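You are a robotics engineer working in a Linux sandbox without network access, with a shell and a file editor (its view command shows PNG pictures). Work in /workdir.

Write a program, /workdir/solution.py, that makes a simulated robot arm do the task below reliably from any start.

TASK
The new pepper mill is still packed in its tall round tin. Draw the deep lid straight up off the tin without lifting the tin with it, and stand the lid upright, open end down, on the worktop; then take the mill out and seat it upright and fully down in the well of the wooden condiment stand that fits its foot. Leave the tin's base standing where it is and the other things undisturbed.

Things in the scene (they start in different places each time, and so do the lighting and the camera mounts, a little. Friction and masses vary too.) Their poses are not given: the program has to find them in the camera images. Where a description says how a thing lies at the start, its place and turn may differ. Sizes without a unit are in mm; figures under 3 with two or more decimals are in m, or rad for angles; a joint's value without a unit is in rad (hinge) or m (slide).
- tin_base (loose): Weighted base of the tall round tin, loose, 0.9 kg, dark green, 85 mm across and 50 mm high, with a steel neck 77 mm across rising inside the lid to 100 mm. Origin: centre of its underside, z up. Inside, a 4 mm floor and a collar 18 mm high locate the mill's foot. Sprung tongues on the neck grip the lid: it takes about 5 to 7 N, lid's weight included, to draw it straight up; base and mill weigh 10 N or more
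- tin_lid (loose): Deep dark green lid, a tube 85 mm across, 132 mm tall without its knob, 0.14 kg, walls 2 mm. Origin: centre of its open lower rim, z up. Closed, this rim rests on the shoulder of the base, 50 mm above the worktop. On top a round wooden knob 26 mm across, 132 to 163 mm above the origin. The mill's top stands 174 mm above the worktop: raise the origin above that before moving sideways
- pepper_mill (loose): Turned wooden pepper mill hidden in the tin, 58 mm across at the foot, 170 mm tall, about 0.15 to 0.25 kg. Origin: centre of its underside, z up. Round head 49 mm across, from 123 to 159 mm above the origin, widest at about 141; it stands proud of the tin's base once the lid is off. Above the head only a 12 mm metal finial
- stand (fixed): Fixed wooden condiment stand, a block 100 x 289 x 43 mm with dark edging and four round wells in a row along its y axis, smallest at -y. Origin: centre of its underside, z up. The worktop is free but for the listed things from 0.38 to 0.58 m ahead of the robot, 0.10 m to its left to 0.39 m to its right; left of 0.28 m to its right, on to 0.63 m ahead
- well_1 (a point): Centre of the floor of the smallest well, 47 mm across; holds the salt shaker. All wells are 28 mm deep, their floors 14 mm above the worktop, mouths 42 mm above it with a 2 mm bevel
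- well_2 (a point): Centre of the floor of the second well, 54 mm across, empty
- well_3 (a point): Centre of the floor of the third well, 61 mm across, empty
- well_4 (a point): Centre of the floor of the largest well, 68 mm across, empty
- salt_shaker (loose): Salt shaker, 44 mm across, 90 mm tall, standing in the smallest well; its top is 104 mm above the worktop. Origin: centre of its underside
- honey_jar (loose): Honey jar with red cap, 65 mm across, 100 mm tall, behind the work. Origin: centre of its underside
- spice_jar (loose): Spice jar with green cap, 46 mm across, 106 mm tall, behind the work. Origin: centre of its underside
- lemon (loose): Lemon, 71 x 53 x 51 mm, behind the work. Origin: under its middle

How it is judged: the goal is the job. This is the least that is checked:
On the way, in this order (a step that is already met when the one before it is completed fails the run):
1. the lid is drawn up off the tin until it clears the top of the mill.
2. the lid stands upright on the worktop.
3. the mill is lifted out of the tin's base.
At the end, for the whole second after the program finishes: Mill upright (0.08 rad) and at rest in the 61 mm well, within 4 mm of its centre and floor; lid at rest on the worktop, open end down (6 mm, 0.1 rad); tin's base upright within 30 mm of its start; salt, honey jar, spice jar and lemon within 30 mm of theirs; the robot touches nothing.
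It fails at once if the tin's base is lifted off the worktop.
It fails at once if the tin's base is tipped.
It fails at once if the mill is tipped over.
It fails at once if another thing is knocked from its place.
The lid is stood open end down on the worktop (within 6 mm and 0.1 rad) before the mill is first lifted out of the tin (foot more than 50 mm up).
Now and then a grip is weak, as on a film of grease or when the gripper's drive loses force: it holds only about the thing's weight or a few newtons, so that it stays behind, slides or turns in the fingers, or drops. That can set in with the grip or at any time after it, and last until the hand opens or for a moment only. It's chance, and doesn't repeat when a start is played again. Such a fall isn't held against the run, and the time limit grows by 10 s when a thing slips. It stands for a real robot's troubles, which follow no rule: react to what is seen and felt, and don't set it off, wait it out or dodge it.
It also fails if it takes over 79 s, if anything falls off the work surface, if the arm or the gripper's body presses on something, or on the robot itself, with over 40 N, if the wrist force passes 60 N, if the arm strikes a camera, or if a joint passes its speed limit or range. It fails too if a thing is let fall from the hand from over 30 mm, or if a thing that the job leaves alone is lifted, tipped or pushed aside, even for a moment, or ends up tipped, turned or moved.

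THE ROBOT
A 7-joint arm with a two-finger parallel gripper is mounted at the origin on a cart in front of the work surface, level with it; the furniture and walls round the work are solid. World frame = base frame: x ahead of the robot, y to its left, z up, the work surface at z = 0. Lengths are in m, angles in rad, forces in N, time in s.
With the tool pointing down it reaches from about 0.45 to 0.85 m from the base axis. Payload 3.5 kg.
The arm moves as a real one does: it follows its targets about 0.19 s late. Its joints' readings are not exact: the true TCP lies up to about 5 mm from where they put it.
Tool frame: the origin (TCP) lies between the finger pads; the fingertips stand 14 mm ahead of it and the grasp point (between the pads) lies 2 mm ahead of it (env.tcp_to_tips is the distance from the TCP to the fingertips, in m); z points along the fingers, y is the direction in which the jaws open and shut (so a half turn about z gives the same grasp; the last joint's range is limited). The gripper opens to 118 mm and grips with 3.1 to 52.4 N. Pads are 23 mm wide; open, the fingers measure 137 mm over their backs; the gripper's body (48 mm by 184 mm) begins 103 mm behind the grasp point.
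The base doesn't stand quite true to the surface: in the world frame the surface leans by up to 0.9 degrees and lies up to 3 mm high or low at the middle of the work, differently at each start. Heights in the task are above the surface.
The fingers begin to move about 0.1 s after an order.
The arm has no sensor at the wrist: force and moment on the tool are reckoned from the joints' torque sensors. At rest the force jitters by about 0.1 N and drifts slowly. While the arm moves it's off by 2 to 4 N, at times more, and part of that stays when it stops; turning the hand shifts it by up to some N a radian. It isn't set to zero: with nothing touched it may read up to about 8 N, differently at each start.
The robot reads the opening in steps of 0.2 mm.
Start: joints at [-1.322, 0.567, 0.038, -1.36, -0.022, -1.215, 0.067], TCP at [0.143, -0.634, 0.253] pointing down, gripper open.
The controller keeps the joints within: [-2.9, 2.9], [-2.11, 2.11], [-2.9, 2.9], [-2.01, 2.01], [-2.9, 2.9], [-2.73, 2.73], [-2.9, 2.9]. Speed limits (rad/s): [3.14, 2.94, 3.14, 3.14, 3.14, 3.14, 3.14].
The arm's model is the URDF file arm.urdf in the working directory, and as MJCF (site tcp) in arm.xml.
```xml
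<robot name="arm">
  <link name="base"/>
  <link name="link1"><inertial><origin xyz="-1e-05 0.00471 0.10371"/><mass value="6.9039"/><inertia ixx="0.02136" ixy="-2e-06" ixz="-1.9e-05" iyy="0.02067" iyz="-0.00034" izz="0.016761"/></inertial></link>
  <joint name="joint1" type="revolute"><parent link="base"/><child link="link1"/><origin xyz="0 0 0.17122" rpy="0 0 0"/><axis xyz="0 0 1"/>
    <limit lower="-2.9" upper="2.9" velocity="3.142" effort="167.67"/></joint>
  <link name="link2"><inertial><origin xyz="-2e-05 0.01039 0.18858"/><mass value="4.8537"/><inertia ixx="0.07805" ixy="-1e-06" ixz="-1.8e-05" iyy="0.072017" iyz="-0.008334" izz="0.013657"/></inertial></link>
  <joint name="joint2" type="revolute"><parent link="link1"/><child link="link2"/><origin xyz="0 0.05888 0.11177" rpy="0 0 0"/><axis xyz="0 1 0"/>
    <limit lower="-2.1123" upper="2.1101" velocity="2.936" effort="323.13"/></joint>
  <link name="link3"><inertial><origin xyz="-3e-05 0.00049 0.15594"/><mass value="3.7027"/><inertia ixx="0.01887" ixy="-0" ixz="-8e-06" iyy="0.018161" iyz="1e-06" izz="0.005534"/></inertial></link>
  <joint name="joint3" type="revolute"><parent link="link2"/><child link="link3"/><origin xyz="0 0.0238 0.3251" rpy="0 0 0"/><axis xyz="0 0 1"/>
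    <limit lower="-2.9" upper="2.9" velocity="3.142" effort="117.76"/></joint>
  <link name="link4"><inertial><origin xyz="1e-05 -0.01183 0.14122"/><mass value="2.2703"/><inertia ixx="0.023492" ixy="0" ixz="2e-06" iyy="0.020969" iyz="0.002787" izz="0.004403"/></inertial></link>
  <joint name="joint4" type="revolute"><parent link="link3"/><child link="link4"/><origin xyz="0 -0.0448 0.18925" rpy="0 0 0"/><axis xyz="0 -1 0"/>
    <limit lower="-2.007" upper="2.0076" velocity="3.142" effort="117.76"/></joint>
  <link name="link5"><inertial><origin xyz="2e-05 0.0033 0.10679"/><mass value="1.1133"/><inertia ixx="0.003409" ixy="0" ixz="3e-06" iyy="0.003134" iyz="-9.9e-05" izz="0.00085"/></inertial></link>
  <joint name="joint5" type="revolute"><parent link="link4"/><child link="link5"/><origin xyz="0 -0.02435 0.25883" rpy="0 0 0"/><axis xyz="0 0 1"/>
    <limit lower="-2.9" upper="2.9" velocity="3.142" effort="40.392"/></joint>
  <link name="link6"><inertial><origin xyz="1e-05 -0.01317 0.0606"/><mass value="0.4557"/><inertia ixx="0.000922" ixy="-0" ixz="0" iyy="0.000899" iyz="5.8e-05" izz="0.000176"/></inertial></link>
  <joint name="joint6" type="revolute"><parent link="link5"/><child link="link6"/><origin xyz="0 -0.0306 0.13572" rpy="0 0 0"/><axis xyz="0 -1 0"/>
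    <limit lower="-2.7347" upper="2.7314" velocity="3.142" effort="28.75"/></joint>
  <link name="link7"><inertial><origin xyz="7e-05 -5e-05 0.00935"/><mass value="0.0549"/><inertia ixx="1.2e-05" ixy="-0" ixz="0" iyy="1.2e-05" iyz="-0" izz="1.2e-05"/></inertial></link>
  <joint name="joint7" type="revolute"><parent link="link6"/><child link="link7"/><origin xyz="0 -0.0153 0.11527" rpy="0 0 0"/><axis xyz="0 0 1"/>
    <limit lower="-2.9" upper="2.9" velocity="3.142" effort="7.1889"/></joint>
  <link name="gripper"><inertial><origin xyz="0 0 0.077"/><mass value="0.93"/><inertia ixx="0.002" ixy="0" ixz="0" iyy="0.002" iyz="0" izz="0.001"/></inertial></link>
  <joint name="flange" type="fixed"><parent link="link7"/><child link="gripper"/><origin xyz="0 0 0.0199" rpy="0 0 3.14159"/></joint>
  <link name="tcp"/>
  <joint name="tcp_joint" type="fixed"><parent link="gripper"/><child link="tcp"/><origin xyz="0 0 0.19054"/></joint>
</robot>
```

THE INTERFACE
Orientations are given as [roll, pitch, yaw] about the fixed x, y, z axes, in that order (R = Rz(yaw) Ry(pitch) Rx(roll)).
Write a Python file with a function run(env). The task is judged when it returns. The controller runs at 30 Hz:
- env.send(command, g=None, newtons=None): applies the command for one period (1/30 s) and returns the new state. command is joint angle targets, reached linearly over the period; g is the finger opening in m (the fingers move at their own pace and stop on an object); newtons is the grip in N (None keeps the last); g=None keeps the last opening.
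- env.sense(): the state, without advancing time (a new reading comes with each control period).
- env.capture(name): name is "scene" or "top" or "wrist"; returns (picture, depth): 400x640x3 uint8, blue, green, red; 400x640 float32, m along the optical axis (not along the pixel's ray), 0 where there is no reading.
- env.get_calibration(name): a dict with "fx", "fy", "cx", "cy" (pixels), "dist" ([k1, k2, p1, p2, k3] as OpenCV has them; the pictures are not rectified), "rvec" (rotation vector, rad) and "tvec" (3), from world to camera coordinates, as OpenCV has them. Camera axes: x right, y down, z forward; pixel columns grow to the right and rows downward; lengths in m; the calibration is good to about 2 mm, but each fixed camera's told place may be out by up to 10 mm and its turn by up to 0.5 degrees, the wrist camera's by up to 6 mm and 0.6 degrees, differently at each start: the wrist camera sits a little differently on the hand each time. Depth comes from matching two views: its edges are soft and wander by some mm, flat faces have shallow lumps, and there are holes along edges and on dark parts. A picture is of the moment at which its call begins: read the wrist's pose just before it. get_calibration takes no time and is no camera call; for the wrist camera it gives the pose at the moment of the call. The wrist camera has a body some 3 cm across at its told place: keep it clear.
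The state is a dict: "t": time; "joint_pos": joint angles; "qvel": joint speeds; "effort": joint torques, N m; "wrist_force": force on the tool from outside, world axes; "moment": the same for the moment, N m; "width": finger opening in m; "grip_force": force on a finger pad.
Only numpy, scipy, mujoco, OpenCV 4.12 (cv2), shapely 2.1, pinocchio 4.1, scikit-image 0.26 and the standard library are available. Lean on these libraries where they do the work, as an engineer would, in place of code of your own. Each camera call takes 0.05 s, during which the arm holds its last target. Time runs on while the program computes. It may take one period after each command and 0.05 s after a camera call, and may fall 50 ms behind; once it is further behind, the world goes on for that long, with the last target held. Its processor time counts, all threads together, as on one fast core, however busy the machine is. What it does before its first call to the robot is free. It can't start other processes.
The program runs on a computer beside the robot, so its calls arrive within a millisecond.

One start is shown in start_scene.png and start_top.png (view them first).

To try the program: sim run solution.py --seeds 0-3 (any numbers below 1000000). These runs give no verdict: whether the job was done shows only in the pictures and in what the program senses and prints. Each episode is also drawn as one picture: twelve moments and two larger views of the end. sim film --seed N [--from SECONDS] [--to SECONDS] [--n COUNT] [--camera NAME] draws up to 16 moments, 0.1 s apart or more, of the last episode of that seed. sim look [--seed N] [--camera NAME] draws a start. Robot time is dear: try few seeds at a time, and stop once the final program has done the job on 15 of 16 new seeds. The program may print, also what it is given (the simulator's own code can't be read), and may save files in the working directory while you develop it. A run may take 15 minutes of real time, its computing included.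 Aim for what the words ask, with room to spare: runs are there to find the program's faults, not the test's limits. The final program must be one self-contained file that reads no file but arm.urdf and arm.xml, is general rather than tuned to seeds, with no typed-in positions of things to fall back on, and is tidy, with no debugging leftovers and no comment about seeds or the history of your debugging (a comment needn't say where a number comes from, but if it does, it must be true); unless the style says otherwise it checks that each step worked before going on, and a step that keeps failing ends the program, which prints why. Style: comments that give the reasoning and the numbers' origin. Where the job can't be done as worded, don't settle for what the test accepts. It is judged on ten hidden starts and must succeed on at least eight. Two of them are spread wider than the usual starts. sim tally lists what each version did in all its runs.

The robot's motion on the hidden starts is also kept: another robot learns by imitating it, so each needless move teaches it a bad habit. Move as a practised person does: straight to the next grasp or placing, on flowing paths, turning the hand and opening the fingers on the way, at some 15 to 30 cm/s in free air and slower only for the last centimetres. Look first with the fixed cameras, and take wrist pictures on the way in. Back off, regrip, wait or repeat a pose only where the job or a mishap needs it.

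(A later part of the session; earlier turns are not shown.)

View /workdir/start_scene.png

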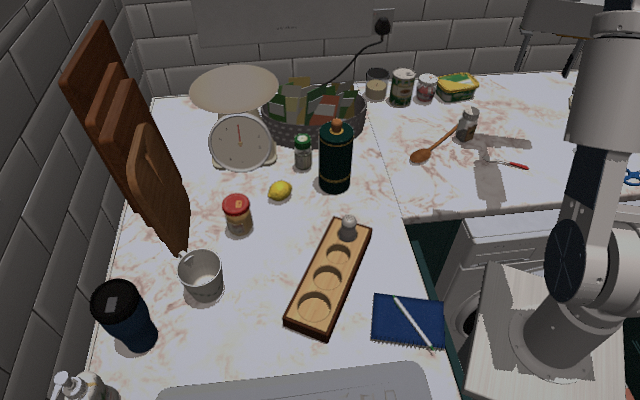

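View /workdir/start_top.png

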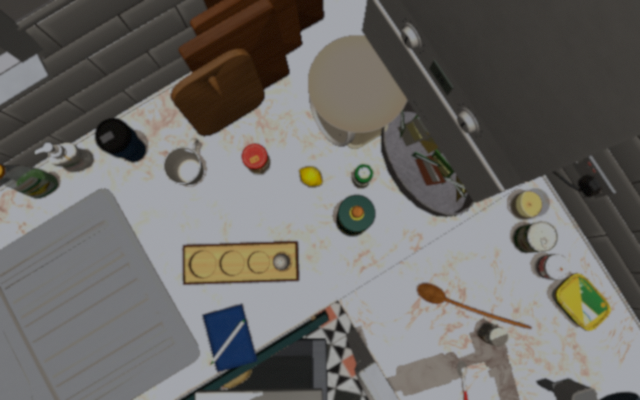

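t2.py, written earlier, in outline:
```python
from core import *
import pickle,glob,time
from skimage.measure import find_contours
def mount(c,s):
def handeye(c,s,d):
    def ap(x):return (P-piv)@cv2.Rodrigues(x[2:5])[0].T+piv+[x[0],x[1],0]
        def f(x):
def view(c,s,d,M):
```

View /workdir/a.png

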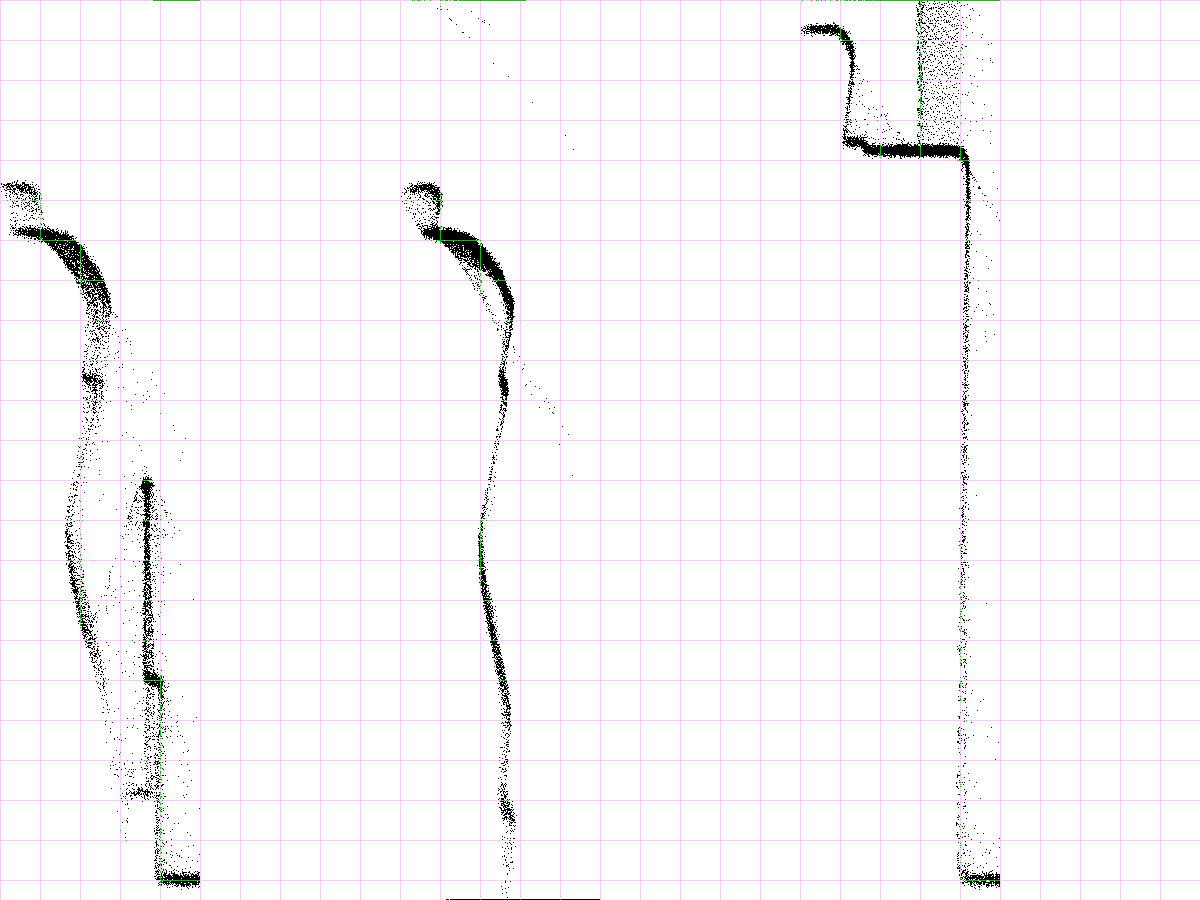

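```bash
cd /workdir; cat > t4.py <<'E'
from t2 import *
L,S,M,t,w,pl=pickle.load(open(sorted(glob.glob('d/f*.pkl'))[-1],'rb'))
Zs=np.array([0,14,20,30,40,50,60,70,80,90,100,110,120,126,132,141,148,153,157,159.])
R0=np.array([29,29,27,27,27,25,22,19.5,18,18.5,21,23,24,23,23.5,24.5,22,18,12,5.])
sets=[];x0=[]
for tag,n,s,c,im,d in L:
    if n!='wrist' or s['t']<11:continue
    o,D,P,pl2,h=view(c,s,d,M);p,R=k.fk(s['joint_pos']);P=P*1e3
    intin=s['t']<17
    b=np.r_[t,pl2@[*t,1]+.004]*1e3 if intin else p*1e3-[0,0,139]
    g=cv2.morphologyEx(np.where(d>0,d,1).astype('f4'),cv2.MORPH_GRADIENT,np.ones((3,3)))
    Q=P[(d>0)&(g<.02)];r=np.linalg.norm(Q[:,:2]-b[:2],axis=1);z=Q[:,2]-b[2]
    ty=abs(((Q/1e3-p)@R)[:,1]);Q=Q[(r<33)&(z>8)&(z<165)&((ty<.021)|(z<115)|(tag=='down'))];sets.append((tag,Q[::2],s,p,R,pl2));x0.append(np.r_[b,0,0])
def loc(Q,x):
    a=np.r_[x[3:5],1];a/=np.linalg.norm(a);v=Q-x[:3];z=v@a;return np.linalg.norm(v-z[:,None]*a,axis=1),z
def res(Q,x,Rr):
    r,z=loc(Q,x);zz=np.arange(0,159,.25);sl=np.gradient(np.interp(zz,Zs,Rr),.25)
    e=(r-np.interp(z,Zs,Rr))/np.sqrt(1+np.interp(z,zz,sl)**2);return np.where(z>157,(z-159+np.clip((r-5)*2/7,0,99))*(r>7),e)
def f(x):return np.concatenate([res(s[1],x[5*i:5*i+5],x[-len(Zs):]) for i,s in enumerate(sets)]+[.3*(x[-len(Zs):]-R0)])
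r=least_squares(f,np.r_[np.ravel(x0),R0],loss='cauchy',f_scale=.7,x_scale=np.r_[[1,1,1,.01,.01]*len(sets),R0*0+1],max_nfev=40)
print(np.c_[Zs,r.x[-len(Zs):]].T)
I=np.full((len(sets),900,200,3),255,np.uint8)
for i,s in enumerate(sets):
    x=r.x[5*i:5*i+5];print(s[0],x[:3],np.degrees(x[3:]),-np.degrees(s[5][:2]),'in tool',s[4].T@(x[:3]-s[3]*1e3),'head',s[4].T@(x[:3]+141*np.r_[x[3:],1]-s[3]*1e3))
    rr,z=loc(s[1],x);I[i,(880-z*5).astype(int),(rr*5).astype(int).clip(0,199)]=0
    cv2.polylines(I[i],[np.int32(np.c_[r.x[-len(Zs):]*5,880-Zs*5])],0,(0,0,255))
im=[l for l in L if l[1]=='scene'][-1][4]
cv2.imwrite('a.png',np.hstack([*I,cv2.resize(im[180:300,280:360],(600,900),interpolation=cv2.INTER_CUBIC)]))
T=np.array([s['t'] for s,q,g in S]);Q=np.array([q for s,q,g in S])
for s,q,g in S[::3]:
    if s['t']>20.4:print('%.2f'%s['t'],(np.array([np.interp(s['t']-.19,T,Q[:,j]) for j in range(7)])-s['joint_pos'])*1e3,s['qvel']*1e3)
E
python t4.py
```

View /workdir/a.png

```text
[[   0.    14.    20.    30.    40.    50.    60.    70.    80.    90.   100.   110.   120.   126.   132.   141.   148.   153.   157.   159. ]
 [  36.3   28.8   27.    28.2   27.5   25.4   22.9   20.4   18.8   19.    20.6   23.5   23.5   22.5   24.    24.3   21.1   17.4   12.3 -194.5]]
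down [ 471.9 -212.7   -1.5] [ 1.5 -2.1] [ 0.6 -0.8] in tool [  48.8 -113.1  145.5] head [  53.4 -108.8    4.5]
mill [ 469.1 -214.5   -0.7] [ 2.2 -1.6] [ 0.7 -0.6] in tool [ -3.9  -3.1 221.2] head [ 2.3 -0.4 80.2]
pre [ 469.2 -215.3   -1. ] [ 2.6 -1. ] [ 0.7 -0.7] in tool [ -3.1  -1.  139.3] head [ 3.7  0.2 -1.7]
grip [ 469.3 -215.2   -1.1] [ 2.6 -1.1] [ 0.6 -0.7] in tool [ -2.7  -1.3 139.1] head [ 4.   0.1 -1.9]
up [ 470.3 -215.2  118.7] [ 2.5 -1.2] [ 0.7 -0.6] in tool [ -2.5  -1.5 139. ] head [ 4.   0.1 -2. ]
over [473.1  71.5 120.4] [ 2.4 -1.1] [ 0.6 -0.3] in tool [ -2.6  -1.5 138.9] head [ 3.9  0.2 -2.1]
low [469.3  72.3  57.1] [ 2.7 -1.2] [ 0.6 -0.3] in tool [ -2.4  -1.6 139.1] head [ 4.   0.2 -1.9]
20.43 [ 1.9  0.9 -1.8 -1.3  4.5  1.5  1.8] [ 54.8  -0.2 -71.3   0.9  15.8   6.3   0.7]
20.63 [ 1.3  2.5 -1.2  0.6  1.9  0.6 -1.2] [ 26.5  -0.  -31.8  -0.4  15.4   2.7   0.1]
20.73 [ 1.1  3.  -1.4  1.1  1.3  0.2 -2.1] [ 23.3   0.2 -27.4  -0.4  13.2   6.   -0. ]
20.83 [-0.3  2.7  0.5  1.3  0.5 -1.5 -1.1] [ 26.3  20.9 -33.6   0.1  12.3  36.  -14.5]
20.93 [-0.2  0.9  0.3  1.1  0.4 -4.7 -0.7] [ 28.   55.6 -33.7 -47.9   9.8 100.  -12.3]
21.03 [-0.3 -1.1  0.3  2.6  0.2 -6.5 -0.4] [ 34.4  86.2 -40.9 -97.7  13.9 164.8 -16.6]
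21.13 [-5.5 -3.2  6.8  1.7 -2.6 -6.7  2.8] [ 143.4  135.6 -182.7  -95.8   68.2  225.3  -72.6]
21.23 [-12.9  -5.3  17.   -1.1  -7.4  -5.    7.5] [ 296.   193.5 -387.5  -68.9  147.   247.2 -149.6]
21.33 [-8.6 -4.4 12.5 -1.6 -6.8 -2.1  6.6] [ 374.9  222.3 -487.7  -37.9  208.4  236.3 -205.5]
21.43 [-2.8 -2.3  5.  -1.3 -4.   0.7  3.6] [ 367.9  213.1 -481.4  -14.2  228.3  193.4 -220. ]
21.53 [ 1.5 -0.3 -1.2 -0.9 -0.3  3.  -0.2] [ 297.9  167.9 -392.1    0.4  197.8  128.4 -189.5]
21.63 [ 3.9  1.1 -5.1  0.8  3.   3.8 -3.3] [ 199.2  102.8 -263.6   -0.6  138.8   63.6 -133.4]
21.73 [ 4.1  1.6 -6.2  3.   3.9  2.7 -4. ] [ 108.    42.5 -143.    -0.4   79.4   23.7  -76.3]
21.83 [ 2.9  1.4 -4.6  4.7  2.7  0.9 -2.7] [ 49.6  14.5 -69.7   0.2  40.    7.8 -39.1]
21.98 [ 1.4  1.  -2.   5.3  1.   0.1 -1. ] [ 12.7   6.  -21.7  17.5  13.7   1.3 -12.6]
22.08 [ 1.   0.7 -1.1  3.   0.5  0.  -0.5] [  6.1   3.9 -10.2  21.1   5.7  -1.   -5.4]
22.18 [ 0.5  0.3 -0.4  1.7  0.   0.1 -0.1] [ 5.5  5.2 -8.4  6.9  6.  -0.8 -4.9]
22.28 [ 0.  -0.1  0.3  1.2 -0.4 -0.6  0.4] [ 10.6  10.5 -15.8   3.   12.   25.5 -10.9]
22.38 [-0.6 -0.5  1.1  0.7 -1.  -1.1  0.9] [ 22.4  20.8 -31.9   0.1  22.9  18.  -20.6]
22.48 [-1.1 -0.9  1.8  0.2 -1.5 -1.3  1.4] [ 38.9  34.9 -54.6   1.2  38.7  32.4 -36.5]
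22.58 [-1.6 -1.3  2.4 -0.6 -1.9 -1.4  1.8] [ 58.   51.5 -81.6  -0.3  58.9  46.5 -54.7]
22.68 [-1.9 -1.6  2.9 -1.4 -2.3 -1.5  2.2] [  76.7   68.  -109.6   -0.2   79.6   58.5  -74.5]
22.78 [-2.  -1.8  3.1 -2.4 -2.6 -1.5  2.4] [  94.5   83.4 -135.     1.3  101.1   67.2  -94.4]
22.88 [-2.1 -2.   3.  -3.3 -2.7 -1.4  2.5] [ 107.2   96.4 -155.9    0.7  120.6   75.6 -112.5]
22.98 [-2.  -2.   2.9 -4.2 -2.7 -1.2  2.5] [ 116.9  108.  -169.3   -0.5  137.8   81.7 -127.3]
23.08 [-1.7 -1.4  3.  -4.8 -1.9  0.1  2.5] [ 121.    87.8 -200.1   14.   107.7   18.7 -145.7]
23.18 [-0.8  1.9  6.6 -5.5  4.1  5.6  2.1] [ 107.8   86.7 -220.1   -1.5  100.1   33.5 -134.8]
```

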